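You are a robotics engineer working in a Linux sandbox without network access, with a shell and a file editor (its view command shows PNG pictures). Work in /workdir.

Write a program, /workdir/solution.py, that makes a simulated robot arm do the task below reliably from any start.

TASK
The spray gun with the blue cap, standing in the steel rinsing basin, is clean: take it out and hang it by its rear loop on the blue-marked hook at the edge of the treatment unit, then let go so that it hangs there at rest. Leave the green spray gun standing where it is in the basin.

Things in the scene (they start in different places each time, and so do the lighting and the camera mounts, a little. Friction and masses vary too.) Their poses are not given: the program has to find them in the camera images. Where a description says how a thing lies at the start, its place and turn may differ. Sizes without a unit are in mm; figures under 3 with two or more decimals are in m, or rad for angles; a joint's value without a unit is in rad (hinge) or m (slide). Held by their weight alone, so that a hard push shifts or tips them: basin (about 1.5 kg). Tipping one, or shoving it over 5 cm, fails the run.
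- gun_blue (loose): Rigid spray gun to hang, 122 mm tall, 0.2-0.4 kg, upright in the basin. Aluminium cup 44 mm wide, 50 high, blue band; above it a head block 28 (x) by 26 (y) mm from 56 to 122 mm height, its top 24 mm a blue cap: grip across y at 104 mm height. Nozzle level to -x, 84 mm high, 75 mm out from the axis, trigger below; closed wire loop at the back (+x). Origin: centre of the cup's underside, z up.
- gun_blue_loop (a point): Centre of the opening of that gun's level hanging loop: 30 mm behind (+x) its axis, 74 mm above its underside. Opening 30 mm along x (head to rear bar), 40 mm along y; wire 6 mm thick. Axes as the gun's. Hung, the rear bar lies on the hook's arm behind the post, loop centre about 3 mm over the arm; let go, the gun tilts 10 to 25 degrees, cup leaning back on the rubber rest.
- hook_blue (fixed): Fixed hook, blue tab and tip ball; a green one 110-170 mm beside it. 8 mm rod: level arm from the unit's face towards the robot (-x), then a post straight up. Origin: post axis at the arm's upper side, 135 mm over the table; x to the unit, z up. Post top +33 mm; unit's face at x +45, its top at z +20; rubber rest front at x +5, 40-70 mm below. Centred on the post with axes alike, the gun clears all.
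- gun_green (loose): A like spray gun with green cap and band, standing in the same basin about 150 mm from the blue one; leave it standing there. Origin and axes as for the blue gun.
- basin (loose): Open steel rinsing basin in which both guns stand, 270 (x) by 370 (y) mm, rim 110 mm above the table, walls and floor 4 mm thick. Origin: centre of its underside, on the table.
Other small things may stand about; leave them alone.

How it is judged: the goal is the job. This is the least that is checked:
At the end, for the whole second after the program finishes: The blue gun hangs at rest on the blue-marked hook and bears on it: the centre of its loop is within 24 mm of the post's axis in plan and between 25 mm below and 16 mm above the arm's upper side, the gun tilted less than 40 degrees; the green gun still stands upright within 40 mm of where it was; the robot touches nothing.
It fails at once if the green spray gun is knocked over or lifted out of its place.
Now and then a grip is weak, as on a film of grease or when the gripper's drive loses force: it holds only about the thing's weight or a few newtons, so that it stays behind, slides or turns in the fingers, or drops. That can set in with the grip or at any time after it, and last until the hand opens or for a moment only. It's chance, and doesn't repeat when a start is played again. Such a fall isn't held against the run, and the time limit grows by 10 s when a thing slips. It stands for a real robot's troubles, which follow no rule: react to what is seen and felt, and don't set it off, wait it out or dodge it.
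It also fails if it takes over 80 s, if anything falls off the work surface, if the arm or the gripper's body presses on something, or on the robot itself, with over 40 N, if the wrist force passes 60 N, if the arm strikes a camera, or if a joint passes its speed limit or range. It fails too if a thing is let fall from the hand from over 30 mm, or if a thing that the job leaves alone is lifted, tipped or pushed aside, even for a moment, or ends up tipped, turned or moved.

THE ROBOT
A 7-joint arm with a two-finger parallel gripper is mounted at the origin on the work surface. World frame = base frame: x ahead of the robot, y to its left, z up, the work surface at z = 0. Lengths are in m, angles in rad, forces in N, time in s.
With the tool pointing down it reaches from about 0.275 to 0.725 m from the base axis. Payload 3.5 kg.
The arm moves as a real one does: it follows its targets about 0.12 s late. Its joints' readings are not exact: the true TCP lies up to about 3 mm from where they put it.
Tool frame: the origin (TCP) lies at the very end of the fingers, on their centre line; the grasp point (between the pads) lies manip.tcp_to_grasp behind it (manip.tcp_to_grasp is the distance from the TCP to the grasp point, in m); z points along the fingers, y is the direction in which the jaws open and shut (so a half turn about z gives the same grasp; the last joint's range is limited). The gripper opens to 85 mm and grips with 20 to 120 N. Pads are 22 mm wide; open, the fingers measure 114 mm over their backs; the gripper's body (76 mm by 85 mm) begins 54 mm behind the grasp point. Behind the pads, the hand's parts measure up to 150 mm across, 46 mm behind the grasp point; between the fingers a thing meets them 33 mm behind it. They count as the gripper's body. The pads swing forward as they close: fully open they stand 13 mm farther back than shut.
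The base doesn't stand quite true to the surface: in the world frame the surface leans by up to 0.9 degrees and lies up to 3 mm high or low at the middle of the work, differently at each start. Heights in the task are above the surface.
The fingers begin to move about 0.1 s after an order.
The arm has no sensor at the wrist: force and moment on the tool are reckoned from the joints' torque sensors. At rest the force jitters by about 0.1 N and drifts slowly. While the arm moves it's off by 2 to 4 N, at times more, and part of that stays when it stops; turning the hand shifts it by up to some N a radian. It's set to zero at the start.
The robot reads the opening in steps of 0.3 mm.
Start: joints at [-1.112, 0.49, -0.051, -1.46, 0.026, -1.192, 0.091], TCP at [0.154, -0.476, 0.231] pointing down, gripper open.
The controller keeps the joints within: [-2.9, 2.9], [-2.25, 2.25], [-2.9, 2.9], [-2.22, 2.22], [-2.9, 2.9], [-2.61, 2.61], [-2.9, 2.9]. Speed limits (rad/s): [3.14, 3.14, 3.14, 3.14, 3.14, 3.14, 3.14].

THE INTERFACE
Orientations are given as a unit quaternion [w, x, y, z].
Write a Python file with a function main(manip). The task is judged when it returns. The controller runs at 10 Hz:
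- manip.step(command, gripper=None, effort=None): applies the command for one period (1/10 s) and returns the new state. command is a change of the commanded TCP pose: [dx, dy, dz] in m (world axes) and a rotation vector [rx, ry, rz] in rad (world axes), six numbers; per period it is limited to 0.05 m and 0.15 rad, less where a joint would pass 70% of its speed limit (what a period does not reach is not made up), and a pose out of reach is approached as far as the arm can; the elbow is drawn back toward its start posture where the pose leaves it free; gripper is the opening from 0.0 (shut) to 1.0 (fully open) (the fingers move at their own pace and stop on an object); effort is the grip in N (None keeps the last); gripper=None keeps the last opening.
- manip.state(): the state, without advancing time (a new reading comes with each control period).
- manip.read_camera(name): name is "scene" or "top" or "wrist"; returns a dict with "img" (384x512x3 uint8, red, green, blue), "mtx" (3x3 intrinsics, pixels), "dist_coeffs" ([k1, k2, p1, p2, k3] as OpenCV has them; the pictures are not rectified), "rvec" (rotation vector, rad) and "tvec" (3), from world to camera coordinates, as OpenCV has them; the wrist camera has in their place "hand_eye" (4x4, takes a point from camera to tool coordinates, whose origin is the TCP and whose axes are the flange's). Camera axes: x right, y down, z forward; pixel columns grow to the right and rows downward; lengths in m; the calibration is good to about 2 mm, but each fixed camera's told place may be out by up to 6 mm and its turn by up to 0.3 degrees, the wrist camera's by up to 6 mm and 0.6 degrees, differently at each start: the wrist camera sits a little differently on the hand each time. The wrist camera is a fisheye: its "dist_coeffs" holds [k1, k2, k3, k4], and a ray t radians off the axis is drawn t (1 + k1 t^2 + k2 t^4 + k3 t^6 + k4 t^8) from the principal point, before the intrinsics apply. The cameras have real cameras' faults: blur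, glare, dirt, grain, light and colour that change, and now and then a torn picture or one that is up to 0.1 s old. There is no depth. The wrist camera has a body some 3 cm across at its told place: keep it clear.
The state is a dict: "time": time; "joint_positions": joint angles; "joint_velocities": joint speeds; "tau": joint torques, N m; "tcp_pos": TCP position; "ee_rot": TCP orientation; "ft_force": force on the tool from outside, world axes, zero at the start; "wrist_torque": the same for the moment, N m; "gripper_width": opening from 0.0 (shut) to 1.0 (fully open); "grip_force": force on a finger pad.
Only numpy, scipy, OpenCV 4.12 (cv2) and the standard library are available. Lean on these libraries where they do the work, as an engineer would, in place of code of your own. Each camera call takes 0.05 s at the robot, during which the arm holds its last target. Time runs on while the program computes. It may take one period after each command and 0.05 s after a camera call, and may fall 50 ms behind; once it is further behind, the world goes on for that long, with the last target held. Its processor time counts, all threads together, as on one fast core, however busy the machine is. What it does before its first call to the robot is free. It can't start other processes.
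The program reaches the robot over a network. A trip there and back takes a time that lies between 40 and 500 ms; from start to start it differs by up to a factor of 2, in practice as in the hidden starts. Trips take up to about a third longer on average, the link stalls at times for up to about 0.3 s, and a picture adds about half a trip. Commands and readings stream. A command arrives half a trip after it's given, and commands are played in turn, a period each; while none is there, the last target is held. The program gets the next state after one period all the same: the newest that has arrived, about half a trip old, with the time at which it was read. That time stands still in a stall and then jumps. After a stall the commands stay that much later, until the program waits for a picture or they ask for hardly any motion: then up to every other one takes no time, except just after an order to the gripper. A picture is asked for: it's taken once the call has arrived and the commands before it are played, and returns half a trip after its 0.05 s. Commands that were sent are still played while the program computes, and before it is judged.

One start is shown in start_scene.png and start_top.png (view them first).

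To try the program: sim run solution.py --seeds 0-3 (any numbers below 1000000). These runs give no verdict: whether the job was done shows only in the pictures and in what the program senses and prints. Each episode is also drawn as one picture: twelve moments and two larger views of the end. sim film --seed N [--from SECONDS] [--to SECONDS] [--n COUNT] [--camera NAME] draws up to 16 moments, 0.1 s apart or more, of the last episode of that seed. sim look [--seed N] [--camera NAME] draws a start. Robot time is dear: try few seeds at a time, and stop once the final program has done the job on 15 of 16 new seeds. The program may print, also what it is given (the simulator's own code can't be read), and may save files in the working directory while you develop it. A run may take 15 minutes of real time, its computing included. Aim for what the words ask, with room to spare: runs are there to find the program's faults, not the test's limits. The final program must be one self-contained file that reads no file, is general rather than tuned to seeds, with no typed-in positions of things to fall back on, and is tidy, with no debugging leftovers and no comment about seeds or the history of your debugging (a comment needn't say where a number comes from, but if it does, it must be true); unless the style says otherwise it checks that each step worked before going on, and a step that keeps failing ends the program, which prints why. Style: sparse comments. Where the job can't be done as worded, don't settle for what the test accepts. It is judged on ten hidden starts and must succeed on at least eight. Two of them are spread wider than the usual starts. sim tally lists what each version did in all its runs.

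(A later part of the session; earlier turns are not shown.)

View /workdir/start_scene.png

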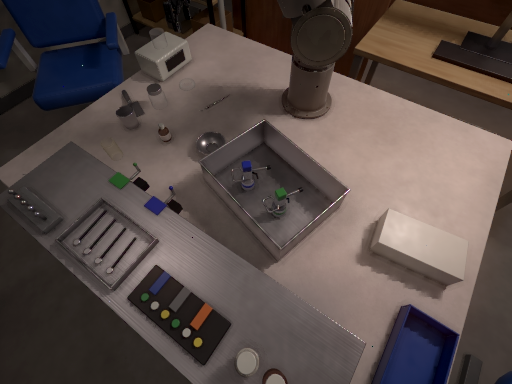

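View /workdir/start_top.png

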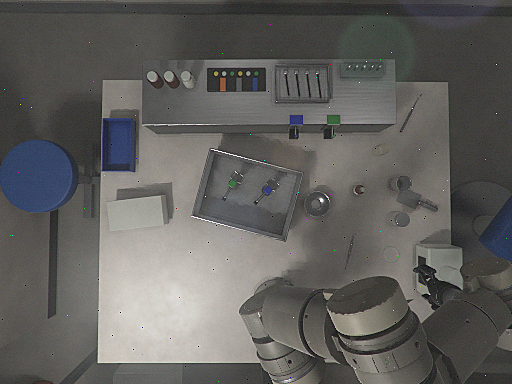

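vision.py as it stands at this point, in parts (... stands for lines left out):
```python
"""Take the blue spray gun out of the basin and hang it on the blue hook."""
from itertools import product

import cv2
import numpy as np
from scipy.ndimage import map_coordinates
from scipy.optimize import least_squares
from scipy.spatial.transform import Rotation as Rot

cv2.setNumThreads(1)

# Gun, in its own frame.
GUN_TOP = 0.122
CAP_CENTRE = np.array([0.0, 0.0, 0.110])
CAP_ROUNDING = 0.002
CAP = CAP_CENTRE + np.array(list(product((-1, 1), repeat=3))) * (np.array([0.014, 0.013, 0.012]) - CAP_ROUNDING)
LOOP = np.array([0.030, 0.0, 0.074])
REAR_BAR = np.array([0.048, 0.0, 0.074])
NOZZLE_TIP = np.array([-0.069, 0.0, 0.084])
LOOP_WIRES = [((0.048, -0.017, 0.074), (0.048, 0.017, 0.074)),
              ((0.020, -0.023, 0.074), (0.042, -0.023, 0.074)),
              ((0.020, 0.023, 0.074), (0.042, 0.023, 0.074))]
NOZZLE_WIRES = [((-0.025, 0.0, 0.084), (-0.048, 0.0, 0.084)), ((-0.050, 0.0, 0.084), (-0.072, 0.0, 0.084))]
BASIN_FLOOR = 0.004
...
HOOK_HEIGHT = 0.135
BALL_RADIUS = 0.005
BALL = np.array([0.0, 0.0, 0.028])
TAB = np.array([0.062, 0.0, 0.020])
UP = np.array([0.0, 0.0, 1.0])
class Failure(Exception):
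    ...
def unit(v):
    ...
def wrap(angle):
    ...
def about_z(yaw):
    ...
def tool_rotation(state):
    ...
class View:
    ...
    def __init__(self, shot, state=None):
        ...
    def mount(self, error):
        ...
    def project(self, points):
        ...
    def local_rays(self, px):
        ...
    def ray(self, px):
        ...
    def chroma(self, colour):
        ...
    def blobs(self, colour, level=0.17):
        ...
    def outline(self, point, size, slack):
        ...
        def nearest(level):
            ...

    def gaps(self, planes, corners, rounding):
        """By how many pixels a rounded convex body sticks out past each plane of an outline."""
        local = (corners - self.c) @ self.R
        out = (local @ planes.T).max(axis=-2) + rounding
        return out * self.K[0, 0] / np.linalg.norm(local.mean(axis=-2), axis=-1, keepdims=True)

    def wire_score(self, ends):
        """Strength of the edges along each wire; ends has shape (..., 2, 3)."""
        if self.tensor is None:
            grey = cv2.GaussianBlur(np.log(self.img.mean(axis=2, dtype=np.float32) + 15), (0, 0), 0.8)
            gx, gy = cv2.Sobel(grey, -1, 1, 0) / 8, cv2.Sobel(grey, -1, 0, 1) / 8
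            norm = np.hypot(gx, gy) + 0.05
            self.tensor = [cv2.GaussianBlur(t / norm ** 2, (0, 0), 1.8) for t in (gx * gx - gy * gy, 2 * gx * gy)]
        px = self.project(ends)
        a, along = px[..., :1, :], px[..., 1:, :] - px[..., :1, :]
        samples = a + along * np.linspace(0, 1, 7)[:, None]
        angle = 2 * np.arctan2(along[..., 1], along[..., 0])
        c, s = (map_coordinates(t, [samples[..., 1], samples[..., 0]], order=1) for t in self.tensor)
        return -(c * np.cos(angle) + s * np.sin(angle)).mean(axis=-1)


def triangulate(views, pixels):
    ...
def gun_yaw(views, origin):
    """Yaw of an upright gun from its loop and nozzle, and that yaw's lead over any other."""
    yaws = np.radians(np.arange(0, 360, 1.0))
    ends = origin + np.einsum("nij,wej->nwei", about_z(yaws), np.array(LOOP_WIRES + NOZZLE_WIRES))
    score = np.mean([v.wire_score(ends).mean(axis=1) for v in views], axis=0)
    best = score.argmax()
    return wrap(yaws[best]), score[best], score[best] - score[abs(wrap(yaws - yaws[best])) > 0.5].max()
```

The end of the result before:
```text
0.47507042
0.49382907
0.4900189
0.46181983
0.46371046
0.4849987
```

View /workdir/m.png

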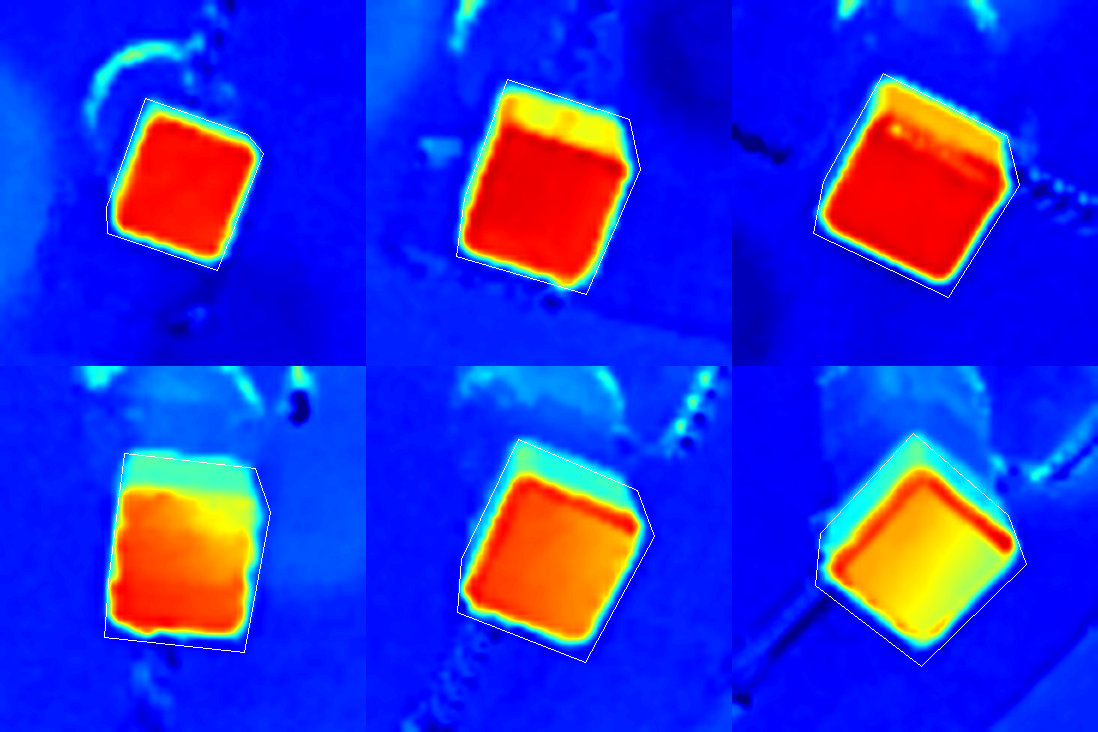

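```bash
cd /workdir; python3 - <<'E'
s=open('vision.py').read()
s=s.replace("CAP_ROUNDING = 0.002\nCAP = CAP_CENTRE + np.array(list(product((-1, 1), repeat=3))) * (np.array([0.014, 0.013, 0.012]) - CAP_ROUNDING)",
"CAP_ROUNDING = 0.0015\nCAP = CAP_CENTRE + np.array(list(product((-1, 1), repeat=3))) * (np.array([0.014, 0.013, 0.012]) - CAP_ROUNDING)\nCAP_TOP = CAP[:, 2] > CAP_CENTRE[2]")
s=s.replace('''    def wire_score(''','''    def cap_gaps(self, planes, corners, bleed):
        """As gaps, for the cap: its sides may look grey, so the outline may end anywhere on them."""
        least = self.gaps(planes, corners[..., CAP_TOP, :], CAP_ROUNDING + bleed)
        most = self.gaps(planes, corners, CAP_ROUNDING + bleed)
        return np.maximum(least, 0) + np.minimum(most, 0)

    def wire_score(''')
s=s.replace("from scipy.ndimage import map_coordinates","from scipy.ndimage import map_coordinates, uniform_filter1d")
open('vision.py','w').write(s)
E
cat > task.py <<'E'


def survey(manip):
    """Rough places of the caps and the hook, from the two fixed cameras."""
    views = [View(manip.read_camera(name)) for name in ("top", "scene")]
    marks = {}
    for colour in ("blue", "green"):
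        marks[colour] = []
        for (p, area_p), (q, area_q) in product(*(v.blobs(colour) for v in views)):
            if max(area_p, area_q) < 600:
                point, miss = triangulate(views, (p, q))
                size = np.sqrt(area_p) * np.linalg.norm(point - views[0].c) / views[0].K[0, 0]
                if miss < 0.012 and 0.016 < size < 0.06:
                    marks[colour].append((point, size))

    def best_pair(height, size, nearest, farthest):
        pairs = [(sum(abs(p[2] - height) + abs(s - size) for p, s in pair), pair[0][0], pair[1][0])
                 for pair in product(marks["blue"], marks["green"])
                 if nearest < np.linalg.norm(pair[0][0] - pair[1][0]) < farthest
                 and all(abs(p[2] - height) < 0.025 and abs(s - size) < 0.013 for p, s in pair)]
        return min(pairs, key=lambda pair: pair[0])[1:] if pairs else None

    return best_pair(0.118, 0.029, 0.05, 0.32), best_pair(HOOK_HEIGHT + TAB[2], 0.044, 0.09, 0.20)


def tool_down(pose):
    return Rot.from_euler("ZYX", [pose[3], pose[4], np.pi]).as_matrix()


class Arm:
    """Moves the tool through poses (x, y, z, yaw, pitch)."""

    def __init__(self, manip):
        self.manip, self.state = manip, manip.state()
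        self.pose = np.zeros(5)
        self.sync()

    def sync(self):
        self.R = tool_rotation(self.state)
        yaw, pitch, _ = Rot.from_matrix(self.R).as_euler("ZYX")
        self.pose = np.r_[self.state["tcp_pos"], self.pose[3] + wrap(yaw - self.pose[3]), pitch]

    @property
    def force(self):
        return np.array(self.state["ft_force"])

    @property
    def opening(self):
        return self.state["gripper_width"] * STROKE

    def step(self, pose, **grip):
        R = tool_down(pose)
        turn = Rot.from_matrix(R @ self.R.T).as_rotvec()
        self.state = self.manip.step(np.r_[pose[:3] - self.pose[:3], turn], **grip)
        self.pose, self.R = np.array(pose), R

    def hold(self, periods):
        for _ in range(periods):
            self.step(self.pose)

    def move(self, *poses, speed=0.3, turn_speed=1.25, stop=None):
        """Follow the poses with rounded corners; False if `stop` cut the move short."""
        knots = np.array([self.pose, *poses])
        legs = np.diff(knots, axis=0)
        periods = np.maximum(np.linalg.norm(legs[:, :3], axis=1) / speed, np.linalg.norm(legs[:, 3:], axis=1) / turn_speed)
        times = np.r_[0, np.cumsum(periods / PERIOD + 1e-6)]
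        ticks = np.arange(-2, np.ceil(times[-1]) + 4)
        path = np.array([np.interp(ticks, times, k) for k in knots.T]).T
        for _ in range(2):
            path = uniform_filter1d(path, 3, axis=0, mode="nearest")
        for pose in path[1:-1]:
            self.step(pose)
            if stop and stop():
                return False
        return True

    def grip(self, opening, wait=True):
        self.step(self.pose, gripper=opening / STROKE, effort=GRIP_FORCE)
        start, widths = self.state["time"], []
        while wait and self.state["time"] < start + 2.5:
            self.hold(1)
            if not widths or self.state["time"] > widths[-1][0]:
                widths.append((self.state["time"], self.opening))
            steady = len(widths) > 2 and abs(widths[-1][1] - widths[-3][1]) < 0.0007
            if abs(self.opening - opening) < 0.003 or (steady and self.state["time"] > start + 0.9):
                break

    def look(self):
        """A wrist picture, taken at rest."""
        self.hold(3)
        shot = self.manip.read_camera("wrist")
        self.state = self.manip.state()
        self.sync()
        return View(shot, self.state)


STROKE = 0.085
PERIOD = 0.1
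GRIP_FORCE = 80.0


class Job:
    def __init__(self, manip):
        self.manip, self.arm = manip, Arm(manip)
        self.mount = np.zeros(6)
        self.ball_views, self.cap_views = [], []
        self.gun, self.gun_yaw = np.zeros(3), 0.0

    def look(self):
        view = self.arm.look()
        view.mount(self.mount)
        return view

    def camera_at(self, point, yaw, z):
        return np.r_[point[:2] - (about_z(yaw) @ [0.078, 0.005, 0])[:2], z, yaw, 0]

    def adjust(self):
        start = np.r_[self.mount, self.ball, self.gun, 0, 0]
        corners = CAP @ about_z(self.gun_yaw).T

        def residuals(x):
            for view, _ in self.ball_views + self.cap_views:
                view.mount(x[:6])
            gaps = [v.gaps(o, x[None, 6:9], BALL_RADIUS + x[12]) for v, o in self.ball_views]
            gaps += [v.cap_gaps(o, x[9:12] + corners, x[13]) for v, o in self.cap_views]
            return gaps

        def cost(x):
            return np.r_[0.6 * np.concatenate(residuals(x)), x[:3] / 0.004, x[3:6] / 0.006, (x[6:12] - start[6:12]) / 0.03,
                         x[12:] / 0.001, (x[8] - HOOK_HEIGHT - BALL[2]) / 0.004, (x[11] - BASIN_FLOOR) / 0.004]
        x = least_squares(cost, start, x_scale=0.01, loss="soft_l1", max_nfev=20).x
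        self.mount, self.ball, self.gun = x[:6], x[6:9], x[9:12]
        print('adj', x*1000, [round(np.sqrt(np.mean(r**2)),2) for r in residuals(x)])

    def run(self):
        arm = self.arm
        caps, tabs = survey(self.manip)
        across = tabs[0] - tabs[1]
        hook_yaw = np.arctan(-across[0] / across[1])
        H = about_z(hook_yaw)
        self.ball = tabs[0] + H @ (BALL - TAB)
        self.gun = caps[0] - 0.114 * UP
        print(caps, tabs, hook_yaw)
        for yaw, side in ((-0.8, -0.07), (-0.4, 0.06), (0.7, 0.03)):
            arm.move(self.camera_at(self.ball + [0, side, 0], yaw, 0.215))
            v = self.look()
            o = v.outline(self.ball, 0.01, 0.025)
            self.ball_views.append((v, o))
        az = np.arctan2(self.gun[1], self.gun[0])
        arm.grip(0.056, wait=False)
        p = self.camera_at(self.gun, az, 0.165)
        arm.move(p + [0, -.08, .04, 0, 0], p)
        for i in range(2):
            v = self.look()
            self.cap_views.append((v, v.outline(self.gun + CAP_CENTRE, 0.03, 0.03)))
            for _ in range(2):
                self.gun_yaw, *q = gun_yaw([v for v, _ in self.cap_views], self.gun)
                print(arm.state['time'], self.gun_yaw, q)
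                self.adjust()
            yaw = az + 0.15 + wrap(self.gun_yaw - az - 0.15)
            arm.move(np.r_[self.gun[:2], self.gun[2] + 0.145, yaw, 0])
        grasp = np.r_[self.gun[:2], self.gun[2] + 0.106 - self.manip.tcp_to_grasp, yaw, 0]
        arm.move(grasp, speed=0.08)
        self.look()
        arm.grip(0)
        print('closed', arm.state['time'], arm.opening, arm.state['grip_force'], arm.force)
        arm.move(grasp + [0, 0, 0.015, 0, 0], speed=0.06)
        self.look()
        print('lift', arm.state['time'], arm.opening, arm.state['grip_force'], arm.force)
        loop = LOOP - (0.106 - self.manip.tcp_to_grasp) * UP
        hang = np.r_[self.ball - BALL + 0.003 * UP - H @ loop, hook_yaw, 0]
        high = grasp + [0, 0, 0.145, 0, 0]
        arm.move(high, speed=0.15)
        arm.move(np.r_[hang[:2] - [0.03, 0], high[2], hook_yaw, 0], hang + [0, 0, 0.06, 0, 0], speed=0.25)
        self.look()
        print('over', arm.state['time'], arm.opening, arm.state['grip_force'], arm.force)
        arm.move(hang + [0, 0, 0.006, 0, 0], speed=0.06)
        self.look()
        f0 = arm.force
        for i in range(30):
            arm.step(arm.pose - [0, 0, 0.0005, 0, 0])
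            print(round((arm.state['tcp_pos'][2] - hang[2]) * 1000, 1), arm.force - f0)
            if (arm.force - f0)[2] > 4: break
        self.look()
        arm.grip(0.06)
        self.look()
        arm.move(hang + [0, 0, 0.08, 0, 0], speed=0.1)
        self.look()


def main(manip):
    Job(manip).run()
E
cat > rec.py <<'E'


_main = main
class _Rec:
    def __init__(s, m): s.m = m; s.tcp_to_grasp = m.tcp_to_grasp; s.shots = []; s.log = []
    def state(s): return s.m.state()
    def step(s, c, **k):
        r = s.m.step(c, **k); s.log.append((c, k, r)); return r
    def read_camera(s, n):
        c = s.m.read_camera(n); s.shots.append((n, c, s.m.state())); return c
def main(m):
    import pickle, time, traceback
    np.set_printoptions(precision=3, suppress=True, linewidth=200, legacy='1.25')
    r = _Rec(m); name = f'd/r{int(time.time()*1000)%10**9}.pkl'; print(name)
    try: _main(r)
    except Exception: print(traceback.format_exc())
    pickle.dump(dict(shots=r.shots, log=r.log), open(name, 'wb'))
E
cat vision.py task.py rec.py > run.py; sim run run.py --seeds 2-3
```

```text
seed 2: ran (33.88 s, 0.11 s of it while the program computed)
  peaks (forces smoothed over 0.04 s; joint_speed as a share of its limit): {'wrist_N': 12.02, 'joint_speed': 0.43}
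  printed:
    d/r215173730.pkl
    (array([0.477, 0.348, 0.126]), array([0.54 , 0.205, 0.123])) (array([ 0.703, -0.244,  0.152]), array([ 0.712, -0.103,  0.154])) -0.06337660011562454
    10.4333 -3.0543261909900767 [0.17883216550106779, 0.12962991056943532]
    adj [   3.943   -1.799   -2.475    0.667    1.297    0.096  638.615 -243.574  161.481  470.189  345.927    3.44     0.091   -0.294] [0.16, 0.16, 0.18, 0.35]
    10.4333 -3.0543261909900767 [0.3759603579851042, 0.3254504125438218]
    adj [   3.937   -1.799   -2.483    0.661    1.304    0.095  638.611 -243.574  161.495  470.176  345.919    3.296    0.091   -0.282] [0.16, 0.16, 0.19, 0.35]
    13.8 -3.07177948351002 [0.3411123866443382, 0.31622078669851494]
    adj [   4.116   -1.071   -0.621    1.941    1.215    0.555  638.676 -243.948  159.687  470.963  345.579    6.164    0.088   -0.684] [0.24, 0.16, 0.3, 0.35, 0.42]
    13.8 -3.07177948351002 [0.3472084272337631, 0.3181492240888471]
    adj [   4.113   -1.072   -0.625    1.938    1.217    0.553  638.674 -243.948  159.69   470.961  345.578    6.184    0.088   -0.686] [0.24, 0.16, 0.29, 0.35, 0.42]
    closed 17.3417 0.024938641686182674 79.68306516297162 [-1.741  0.102  5.385]
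    lift 18.9083 0.024938641686182674 78.7465108372271 [-1.275  0.768 -2.497]
    over 24.225 0.024938641686182674 78.78283306024969 [-0.982  0.556 -1.269]
    5.5 [0. 0. 0.]
    5.6 [ 0.03  -0.199 -0.164]
    5.6 [-0.071 -0.32  -0.059]
    5.6 [-0.158 -0.401  0.2  ]
    5.3 [-0.331 -0.529  0.412]
    4.6 [-0.379 -0.361  0.406]
    4.3 [-0.337 -0.565  0.503]
    3.8 [-0.247 -0.498  0.527]
    3.2 [-0.519 -0.436  0.878]
    2.7 [-0.638 -0.368  0.705]
    2.4 [-0.617 -0.768  0.959]
    1.8 [-0.452 -0.871  1.   ]
    1.4 [-0.561 -0.665  1.321]
    0.7 [-0.29  -0.305  1.378]
    0.4 [-0.771 -0.236  2.808]
    0.2 [-1.159  0.113  4.994]
seed 3: ran (35.33 s, 0.05 s of it while the program computed)
  peaks (forces smoothed over 0.04 s; joint_speed as a share of its limit): {'wrist_N': 6.25, 'joint_speed': 0.43}
  printed:
    d/r215173763.pkl
    (array([0.488, 0.282, 0.111]), array([0.535, 0.376, 0.115])) (array([ 0.711, -0.274,  0.149]), array([ 0.709, -0.123,  0.15 ])) 0.016286464614039237
    11.0833 1.0646508437165405 [0.32605652901829385, 0.2438295144196223]
    adj [  -0.289   -0.669   -0.331    0.319   -0.051    1.67   648.541 -268.631  163.499  486.489  283.096    2.879    0.451   -0.492] [0.13, 0.11, 0.17, 0.43]
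    11.0833 1.0122909661567112 [0.326013932047296, 0.25883804338528177]
    adj [  -0.291   -0.676   -0.372    0.327   -0.063    1.515  648.539 -268.622  163.55   486.49   283.095    3.018    0.451   -0.516] [0.14, 0.11, 0.17, 0.36]
    12.7917 1.0471975511965974 [0.3108950927623194, 0.2642397042343054]
    adj [  -0.332   -0.634    0.044    0.359    0.071    1.686  648.523 -268.65   163.187  486.451  283.031    3.823    0.45    -0.538] [0.14, 0.11, 0.17, 0.48, 0.26]
    12.7917 1.0471975511965974 [0.3118616418407076, 0.2669856878590036]
    adj [  -0.332   -0.634    0.042    0.359    0.07     1.686  648.523 -268.649  163.188  486.451  283.031    3.828    0.45    -0.538] [0.14, 0.11, 0.17, 0.48, 0.26]
    closed 16.8 0.025798594847775178 10.817465856671333 [-2.35  -2.052 -1.987]
    lift 18.4167 0.025511943793911012 10.754985809326172 [-1.321 -1.099 -3.546]
    over 23.6083 0.0 0.0 [ 0.494 -0.442 -2.129]
    5.7 [-0.03  -0.079 -0.264]
    5.7 [ 0.013 -0.072 -0.429]
    5.8 [ 0.057  0.111 -0.336]
    5.8 [ 0.052  0.145 -0.306]
    5.8 [-0.049  0.14  -0.344]
    5.6 [ 0.051  0.182 -0.195]
    5.0 [ 0.182  0.131 -0.351]
    4.5 [ 0.379  0.222 -0.131]
    4.1 [ 0.275 -0.021 -0.15 ]
    3.7 [ 0.257 -0.046 -0.094]
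    3.0 [ 0.534 -0.294  0.255]
    2.5 [ 0.373 -0.347  0.386]
    2.0 [ 0.625 -0.696  0.253]
    1.5 [ 0.228 -0.7    0.324]
    1.1 [ 0.331 -0.917  0.259]
    0.6 [ 0.024 -0.709 -0.053]
    0.0 [-0.102 -0.761 -0.236]
    -0.4 [-0.086 -1.137 -0.246]
    -0.9 [-0.063 -1.312 -0.337]
    -1.4 [-0.042 -1.82  -0.158]
    -2.0 [-0.133 -1.975  0.047]
    -2.4 [-0.371 -1.905 -0.008]
    -2.9 [-0.332 -1.726  0.027]
    -3.5 [-0.229 -1.992  0.054]
    -3.9 [-0.086 -2.05   0.152]
    -4.4 [ 0.115 -1.65  -0.106]
    -4.9 [ 0.131 -1.723 -0.042]
    -5.4 [ 0.251 -1.563  0.08 ]
    -5.8 [ 0.257 -1.323  0.002]
    -6.2 [ 0.316 -1.34  -0.052]
seed 2 drawn, picture: /workdir/pics/film_11_2.png
seed 3 drawn, picture: /workdir/pics/film_11_3.png
2 run
```

View /workdir/pics/film_11_2.png

View /workdir/pics/film_11_3.png

```bash
cd /workdir; cat > show.py <<'E'
import pickle,sys,cv2,numpy as np
rows=[]
for f in sys.argv[1:]:
    d=pickle.load(open(f,'rb')); W=[c['img'][110:330,160:380,::-1] for n,c,s in d['shots'] if n=='wrist'][5:]
    W=[cv2.resize(w,None,fx=1.8,fy=1.8,interpolation=cv2.INTER_CUBIC) for w in W]
    while len(W)%4: W.append(W[0]*0)
    rows+=[np.hstack(W[i:i+4]) for i in range(0,len(W),4)]
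cv2.imwrite('m.png',np.vstack(rows))
E
python3 show.py d/r215173730.pkl d/r215173763.pkl; python3 -c "
import pickle,numpy as np
d=pickle.load(open('d/r215173763.pkl','rb'))
for c,k,s in d['log']:
    if 14.5<s['time']<23: print(round(s['time'],2),k,np.round(s['tcp_pos'],3),round(s['gripper_width']*85,1),round(s['grip_force'],1),np.round(s['ft_force'],1))
"
```

View /workdir/m.png

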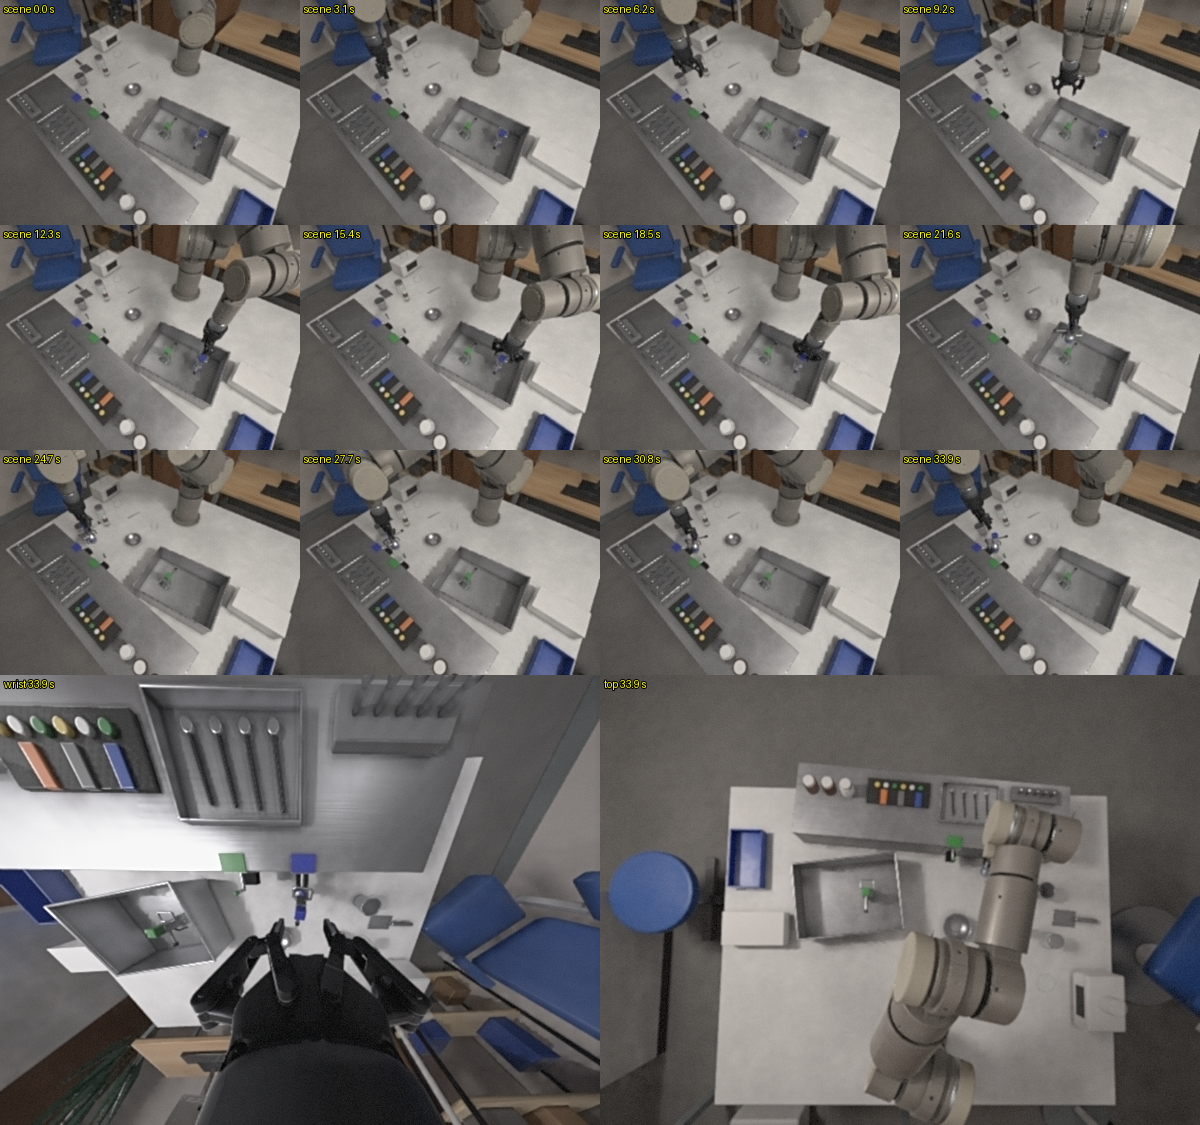

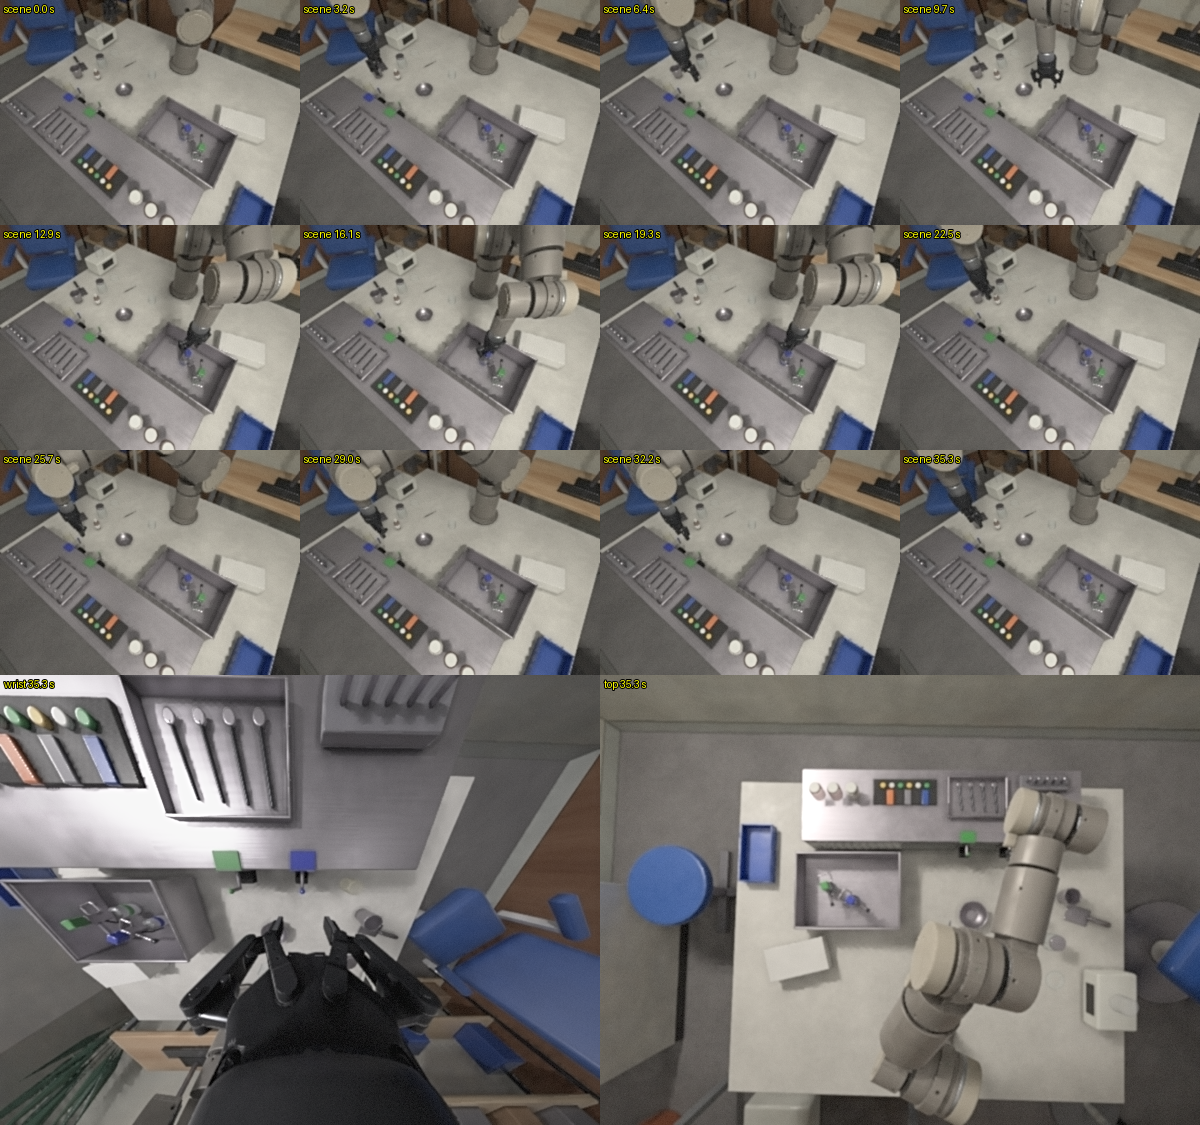

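```text
14.57 {} [0.487 0.283 0.112] 55.9 0.0 [-3.6 -1.2 -0.9]
14.68 {} [0.486 0.283 0.105] 55.9 0.0 [-3.5 -0.4 -1.8]
14.78 {} [0.486 0.283 0.098] 55.9 0.0 [-3.8 -1.1 -2. ]
14.88 {} [0.486 0.283 0.093] 55.9 0.0 [-3.3 -1.2 -1.3]
15.7 {'gripper': 0.0, 'effort': 80.0} [0.486 0.283 0.091] 55.9 0.0 [-3.  -1.8 -1.9]
15.79 {} [0.486 0.283 0.091] 55.9 0.0 [-2.9 -1.8 -1.9]
15.87 {} [0.486 0.283 0.091] 55.9 0.0 [-3.  -1.8 -1.9]
15.97 {} [0.486 0.283 0.091] 55.9 0.0 [-3.  -1.9 -1.8]
16.1 {} [0.487 0.283 0.091] 51.3 0.0 [-2.9 -2.  -2.2]
16.21 {} [0.486 0.283 0.091] 35.3 0.0 [-3. -2. -2.]
16.29 {} [0.487 0.283 0.091] 24.9 78.0 [-4.5 -2.7 -3.3]
16.39 {} [0.487 0.283 0.091] 24.9 78.7 [-2.5 -1.6 -0.8]
16.47 {} [0.487 0.283 0.091] 24.9 80.4 [-2.7 -1.9 -0.3]
16.57 {} [0.486 0.283 0.091] 25.8 16.3 [-2.2 -2.2 -0.9]
16.67 {} [0.486 0.283 0.091] 25.8 10.9 [-2.4 -1.9 -1.3]
16.8 {} [0.486 0.283 0.091] 25.8 10.8 [-2.4 -2.1 -2. ]
16.92 {} [0.486 0.283 0.091] 25.8 10.8 [-2.3 -2.1 -2.3]
17.01 {} [0.486 0.283 0.091] 25.8 10.8 [-2.3 -2.1 -2.3]
17.1 {} [0.486 0.283 0.091] 25.8 10.8 [-2.2 -2.1 -2.5]
17.21 {} [0.486 0.283 0.091] 25.8 10.8 [-2.2 -2.1 -2.6]
17.3 {} [0.486 0.283 0.091] 25.8 10.7 [-2.2 -2.  -2.9]
17.35 {} [0.486 0.283 0.091] 25.8 10.6 [-2.4 -1.7 -3.3]
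17.44 {} [0.486 0.283 0.092] 25.8 10.4 [-2.5 -1.5 -3.3]
17.51 {} [0.486 0.283 0.092] 25.8 10.3 [-2.  -1.6 -4. ]
17.71 {} [0.486 0.283 0.099] 25.8 7.9 [-2.7 -0.8 -3.5]
17.82 {} [0.486 0.283 0.104] 25.8 10.7 [-2.  -0.6 -4.1]
18.52 {} [0.487 0.283 0.107] 25.5 10.8 [-1.3 -1.1 -3.5]
18.62 {} [0.487 0.283 0.107] 25.5 10.8 [-1.2 -1.1 -3.6]
18.73 {} [0.487 0.283 0.107] 25.5 10.9 [-1.4 -1.  -2.6]
18.77 {} [0.487 0.283 0.107] 25.5 11.0 [-1.6 -0.8 -1.4]
18.87 {} [0.486 0.283 0.107] 25.5 10.8 [-0.9 -0.8 -3.5]
18.99 {} [0.486 0.282 0.108] 25.5 10.7 [-0.6 -1.2 -4.5]
19.08 {} [0.485 0.282 0.113] 25.5 10.7 [-0.8 -1.2 -4.7]
19.18 {} [0.486 0.282 0.124] 25.2 10.7 [-2.  -2.4 -4.7]
19.27 {} [0.487 0.282 0.138] 12.6 0.0 [-2.3 -2.6 -1.3]
19.37 {} [0.487 0.282 0.152] 0.3 0.0 [-2.5 -2.3 -2.1]
19.47 {} [0.486 0.283 0.167] 0.0 0.0 [-1.7 -2.  -3.1]
19.57 {} [0.486 0.283 0.182] 0.0 0.0 [-1.2 -2.3 -3.1]
19.67 {} [0.486 0.283 0.197] 0.0 0.0 [-0.9 -1.9 -2.5]
19.81 {} [0.486 0.284 0.216] 0.0 0.0 [-1.4 -1.  -2.6]
19.91 {} [0.486 0.284 0.225] 0.0 0.0 [-0.3  0.  -1.5]
20.02 {} [0.486 0.283 0.232] 0.0 0.0 [-1.5  0.5 -0.8]
20.07 {} [0.486 0.283 0.234] 0.0 0.0 [-1.7  0.4 -1.8]
20.18 {} [0.486 0.283 0.235] 0.0 0.0 [-1.8  0.  -1.9]
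20.26 {} [0.487 0.282 0.235] 0.0 0.0 [-2.4 -0.1 -2.1]
20.36 {} [0.488 0.276 0.236] 0.0 0.0 [-3.7  2.4 -1. ]
20.46 {} [0.49  0.262 0.236] 0.0 0.0 [-2.2  1.5 -3.6]
20.62 {} [0.497 0.227 0.236] 0.0 0.0 [-0.8 -0.5 -1.6]
20.7 {} [0.5   0.208 0.236] 0.0 0.0 [-2.9 -0.8 -1. ]
20.79 {} [0.504 0.189 0.236] 0.0 0.0 [-2.2  0.  -3.2]
20.89 {} [0.508 0.164 0.236] 0.0 0.0 [-0.6 -0.3 -2.1]
21.02 {} [0.514 0.133 0.236] 0.0 0.0 [-1.4  1.4 -2.2]
21.07 {} [0.517 0.119 0.236] 0.0 0.0 [-2.7 -0.1 -1.9]
21.17 {} [0.52  0.096 0.237] 0.0 0.0 [-2.1 -1.9 -0.9]
21.27 {} [0.523 0.078 0.237] 0.0 0.0 [-3.2  0.8 -1. ]
21.38 {} [0.528 0.054 0.237] 0.0 0.0 [-0.9 -1.3 -1.8]
21.48 {} [0.533 0.029 0.237] 0.0 0.0 [-1.9  0.1 -1.5]
21.59 {} [0.538 0.    0.236] 0.0 0.0 [-2.6 -0.4 -1.8]
21.71 {} [ 0.543 -0.028  0.236] 0.0 0.0 [-0.7 -0.  -0.8]
21.82 {} [ 0.548 -0.055  0.236] 0.0 0.0 [-0.9  0.8 -0. ]
21.92 {} [ 0.552 -0.081  0.237] 0.0 0.0 [-1.9  0.3 -1.3]
21.95 {} [ 0.553 -0.089  0.237] 0.0 0.0 [-2.2 -0.8 -0.8]
22.04 {} [ 0.558 -0.11   0.236] 0.0 0.0 [-0.6  0.9 -2.1]
22.16 {} [ 0.563 -0.139  0.236] 0.0 0.0 [-1.1 -0.7 -3. ]
22.28 {} [ 0.569 -0.17   0.236] 0.0 0.0 [-0.9  1.9 -1.3]
22.42 {} [ 0.575 -0.202  0.236] 0.0 0.0 [-2.9  1.2 -0.9]
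22.52 {} [ 0.58  -0.226  0.235] 0.0 0.0 [-1.8 -0.8 -1.1]
22.62 {} [ 0.587 -0.247  0.232] 0.0 0.0 [-2.1 -1.4 -1.5]
22.72 {} [ 0.596 -0.261  0.227] 0.0 0.0 [-1.8 -0.7 -0.3]
22.82 {} [ 0.605 -0.268  0.219] 0.0 0.0 [-1.5  0.3 -1. ]
22.9 {} [ 0.611 -0.27   0.213] 0.0 0.0 [-1.1  0.  -1.3]
```

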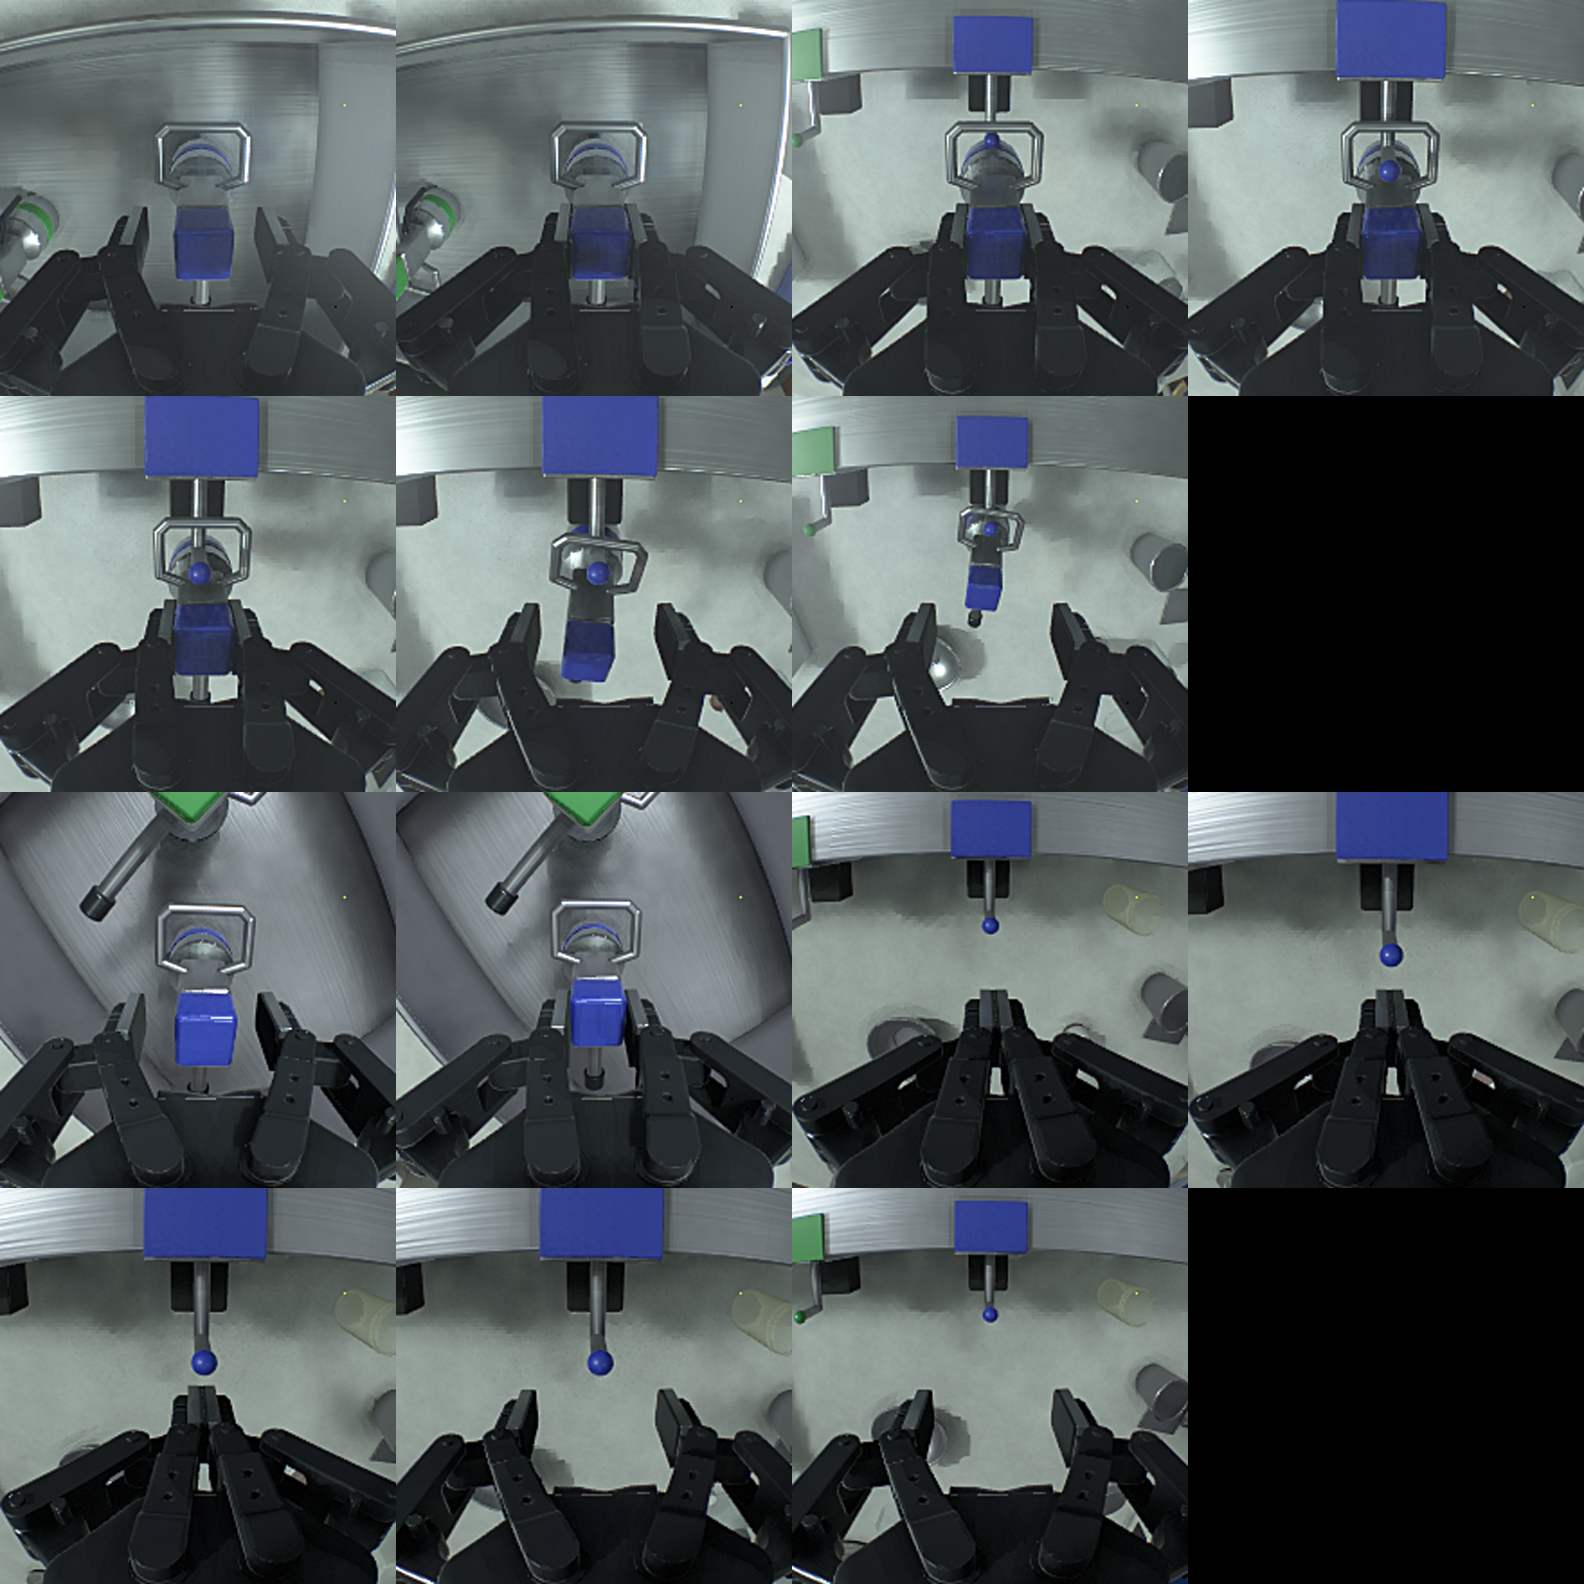

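```bash
cd /workdir; sed -i 's/from scipy.optimize import least_squares/from scipy.optimize import differential_evolution, least_squares/' vision.py; cat >> vision.py <<'E'


def fit_gun(sightings, R, origin, spread, wires):
    """The gun's pose within `spread` (cap shift, then turn, in its axes) of a guess, and the fit's quality."""
    spread = np.array(spread, float)
    free = np.flatnonzero(spread)

    def poses(x):
        offset = np.zeros((x.shape[1], 6))
        offset[:, free] = x.T * spread[free]
        turned = R @ Rot.from_euler("xyz", offset[:, 3:]).as_matrix()
        return turned, origin + (CAP_CENTRE + offset[:, :3]) @ R.T - turned @ CAP_CENTRE

    def quality(x):
        turned, at = poses(x)
        corners = at[:, None] + np.einsum("nij,cj->nci", turned, CAP)
        ends = at[:, None, None] + np.einsum("nij,wej->nwei", turned, np.array(wires))
        return np.mean([view.wire_score(ends).mean(axis=1)
                        - 0.15 * np.log1p(view.cap_gaps(outline, corners, 0) ** 2 / 2).mean(axis=1)
                        for view, outline in sightings], axis=0)

    best = differential_evolution(lambda x: 0.01 * (x ** 2).sum(axis=0) - quality(x), [(-1, 1)] * len(free),
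                                  x0=np.zeros(len(free)), popsize=25, maxiter=50, tol=0.003, recombination=0.9,
                                  seed=0, polish=False, vectorized=True, updating="deferred").x[:, None]
    turned, at = poses(best)
    return turned[0], at[0], quality(best)[0]
E
cat > v.py <<'E'
import pickle,time
from vision import *
np.set_printoptions(precision=1,suppress=True,linewidth=200)
for f,mount in (('d/r215173730.pkl',[4.113,-1.072,-0.625,1.938,1.217,0.553]),('d/r215173763.pkl',[-0.332,-0.634,0.042,0.359,0.07,1.686])):
  d=pickle.load(open(f,'rb'))
  for n,c,s in d['shots'][7:]:
    v=View(c,s); v.mount(np.array(mount)/1000)
    R=v.tool_R@np.diag([1,-1,-1.]); o=v.tool_p-R@[0,0,.106-.0187]
    t=time.time()
    ol=v.outline(o+R@(CAP_CENTRE-[0,0,.008]),.03,.028)
    if ol is None: print('none');continue
    R2,o2,q=fit_gun([(v,ol)],R,o,[.025,.005,.035,0.0,.8,0.05],LOOP_WIRES)
    print((R.T@(o2+R2@LOOP-o)-LOOP)*1000,np.degrees(Rot.from_matrix(R.T@R2).as_rotvec()),round(q,3),round(time.time()-t,3),v.gaps(ol,o+CAP@R.T,CAP_ROUNDING)[::3])
E
python3 v.py
```

```text
[-2.3 -0.8 -2.9] [-0.  -5.3 -0.6] 0.428 0.116 [ 0.   3.2  2.1  3.2  1.1  0.6 -0.6  1. ]
[-2.  -0.4 -3.1] [-0.  -3.8 -0.8] 0.423 0.095 [-0.3  2.5  1.4  2.3  0.7  1.5 -0.5  0.6]
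[-0.4 -1.7 -1.5] [-0.2 -9.3 -2. ] 0.397 0.09 [0.  2.3 1.3 2.2 0.7 1.7 0.2 1. ]
[-2.8 -0.6 -4.9] [-0.  -3.5 -1.1] 0.367 0.101 [-0.2  2.5  1.6  2.3  0.7  1.9  0.3  1.1]
[-2.7 -0.7 -4.5] [-0.  -4.1 -1.3] 0.355 0.107 [0.  2.5 1.6 2.3 0.7 1.7 0.3 1. ]
[-9.2  2.9 -2. ] [ -0.6 -25.2  -2.8] 0.312 0.121 [-4.1  6.9 11.2 15.5  9.1  6.6 -3.4 -4.6]
[32.2  3.3 -1.4] [  0.1 -45.8   0.2] -0.088 0.116 [ -0.2 -12.9 -20.5  -3.7  12.9  36.6  35.8  26.1]
[-0.7 -1.7 -1.4] [-0.1 -6.6 -1.2] 0.46 0.108 [ 1.3  3.6  1.4  2.1 -0.8  0.4 -0.7  1.2]
[ -1.7   0.4 -18.1] [ 0.  -1.8  0.4] 0.409 0.11 [ 0.5 -2.4 -6.3 -1.   2.3 10.  10.1  8.6]
none
none
none
none
none
```

```bash
cd /workdir; cat > v2.py <<'E'
import pickle,time
from vision import *
ims=[]
for f,mount,idx in (('d/r215173730.pkl',[4.113,-1.072,-0.625,1.938,1.217,0.553],(7,9)),('d/r215173763.pkl',[-0.332,-0.634,0.042,0.359,0.07,1.686],(7,))):
  d=pickle.load(open(f,'rb'))
  for i in idx:
    n,c,s=d['shots'][i]
    v=View(c,s); v.mount(np.array(mount)/1000)
    R=v.tool_R@np.diag([1,-1,-1.]); o=v.tool_p-R@[0,0,.106-.0187]
    im=cv2.resize(v.img[165:285,240:305,::-1],None,fx=8,fy=8,interpolation=cv2.INTER_CUBIC); im=cv2.convertScaleAbs(im,alpha=1.5)
    P=lambda p:((v.project(o+np.array(p)@R.T)-[240,165]+.5)*8).astype(np.int32)
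    for w in LOOP_WIRES: cv2.polylines(im,[P(w)],False,(0,0,255))
    for z in (.122,.098): cv2.polylines(im,[P([(.014,.013,z),(.014,-.013,z),(-.014,-.013,z),(-.014,.013,z)])],True,(0,255,255))
    ims.append(im)
cv2.imwrite('m.png',np.hstack(ims))
E
python3 v2.py
```

View /workdir/m.png

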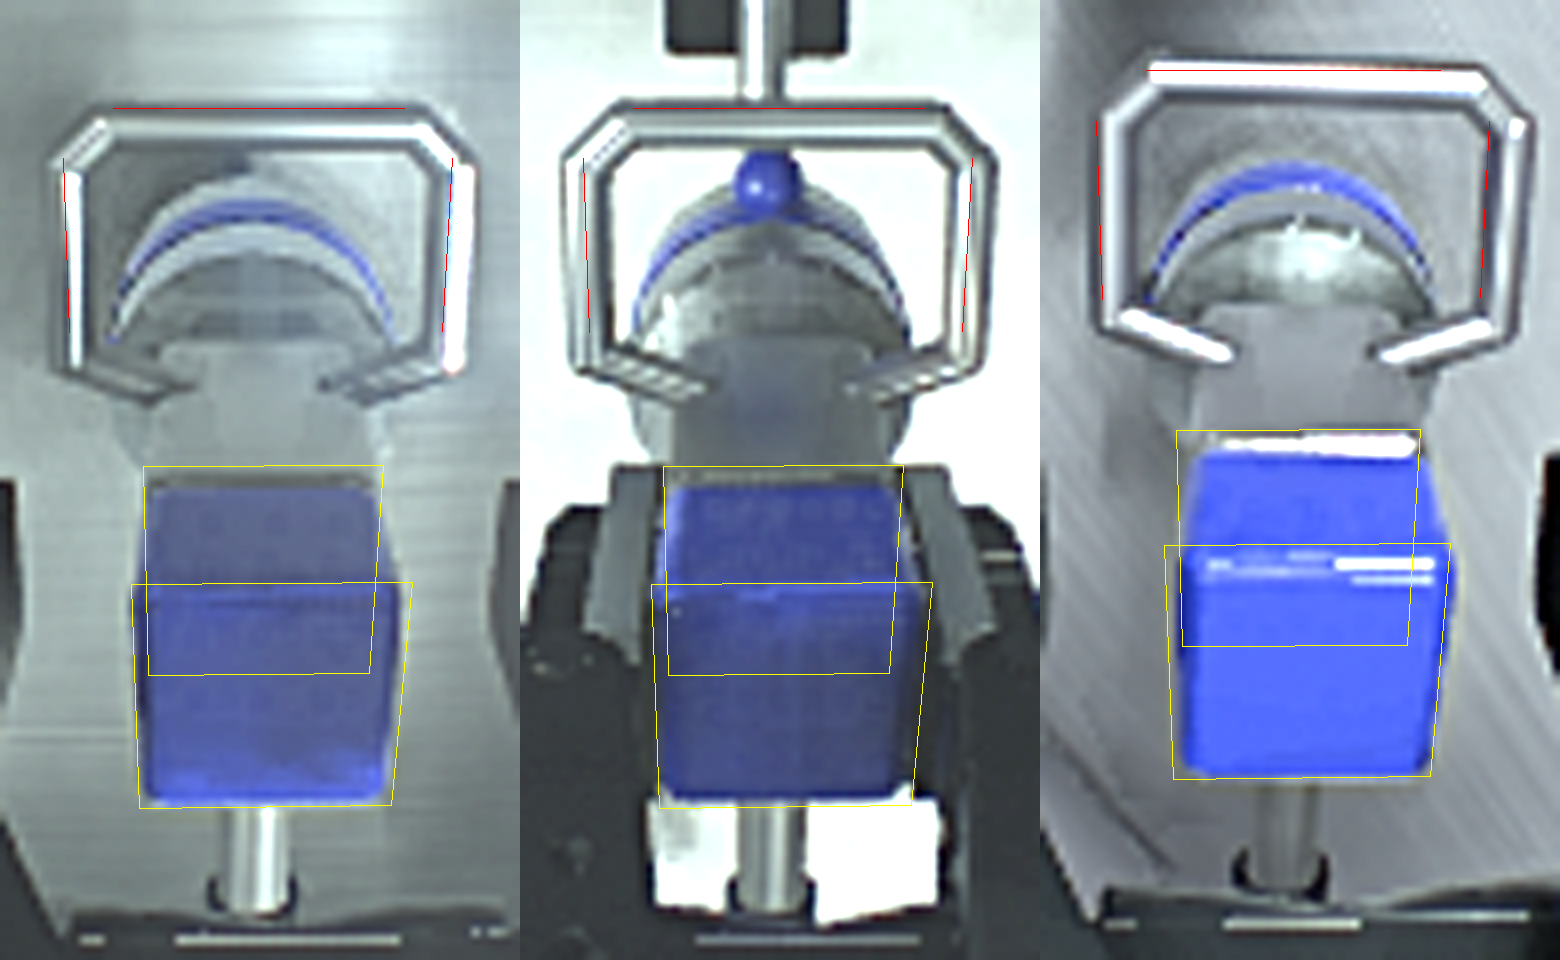

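```bash
cd /workdir; cat > v2.py <<'E'
import pickle,glob
from vision import *
import vision
from scipy.optimize import minimize
np.set_printoptions(precision=2,suppress=True,linewidth=200)
S=np.array(list(product((-1, 1), repeat=3)))
sets=[]
d=pickle.load(open(sorted(glob.glob('d/e*.pkl'))[-1],'rb')); V=[View(c,s) for c,s in d['shots']]
sets.append((V[:3],V[3:],[.639,-.244,.16],[.471,.3456,.005],-3.07))
for f,b,g,y in (('d/r215173730.pkl',[.639,-.244,.16],[.471,.3456,.005],-3.07),('d/r215173763.pkl',[.6485,-.2686,.163],[.4865,.283,.004],1.05)):
    V=[View(c,s) for n,c,s in pickle.load(open(f,'rb'))['shots'][2:8]]; sets.append((V[:3],V[3:],b,g,y))
for B,C,b,g,y in sets:
    b,g=np.array(b),np.array(g)
    ob=[(v,v.outline(b,.01,.025)) for v in B]; oc=[(v,v.outline(g+CAP_CENTRE,.03,.03)) for v in C]
    def res(x,sep=False):
        for v in B+C: v.mount(x[:6])
        vision.CAP_ROUNDING=x[14]
        cor=x[9:12]+(CAP_CENTRE+S*(np.array([x[15],x[16],.012])-x[14]))@about_z(x[12]).T
        r=[v.gaps(o,x[None,6:9],x[13]) for v,o in ob]+[v.cap_gaps(o,cor,0) for v,o in oc]
        if sep: return r
        return np.r_[np.concatenate(r)*.6,x[:3]/[.004,.004,.001],x[3:6]/.006]
    s=least_squares(res,np.r_[np.zeros(6),b,g,y,.005,.002,.014,.013],x_scale=.01,loss='soft_l1'); x=s.x
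    print(x*1000,[round(float(np.sqrt(np.mean(r**2))),2) for r in res(x,True)])
    def sc(p):
        W=np.array([((p[0],-.016,p[2]),(p[0],.016,p[2])),((.02,-p[1],p[2]),(.04,-p[1],p[2])),((.02,p[1],p[2]),(.04,p[1],p[2]))])
        return -np.mean([v.wire_score(x[9:12]+W@about_z(x[12]).T) for v in C])
    print(minimize(sc,[.047,.023,.074],method='Nelder-Mead').x*1000)
E
python3 v2.py
```

```text
[    4.08    -1.21     0.       1.9      0.52    -2.08   638.19  -243.4    159.43   470.92   345.59     7.87 -3055.38     5.09     3.48    13.89    12.43] [0.21, 0.18, 0.31, 0.17, 0.31, 0.34, 0.23, 0.21, 0.24]
[47.84 23.08 72.84]
[    3.88    -1.17     0.       1.69     1.51     0.4    638.54  -243.91   158.97   470.77   345.52     8.53 -3063.67     5.1      3.8     13.97    12.61] [0.22, 0.17, 0.28, 0.25, 0.27, 0.14]
[47.06 22.7  73.01]
[  -0.29   -1.04    0.     -1.59    0.18    2.19  648.57 -268.66  163.11  486.62  283.08    5.86 1018.2     5.48    3.71   14.14   12.84] [0.14, 0.11, 0.15, 0.23, 0.19, 0.21]
[47.07 23.32 70.76]
```

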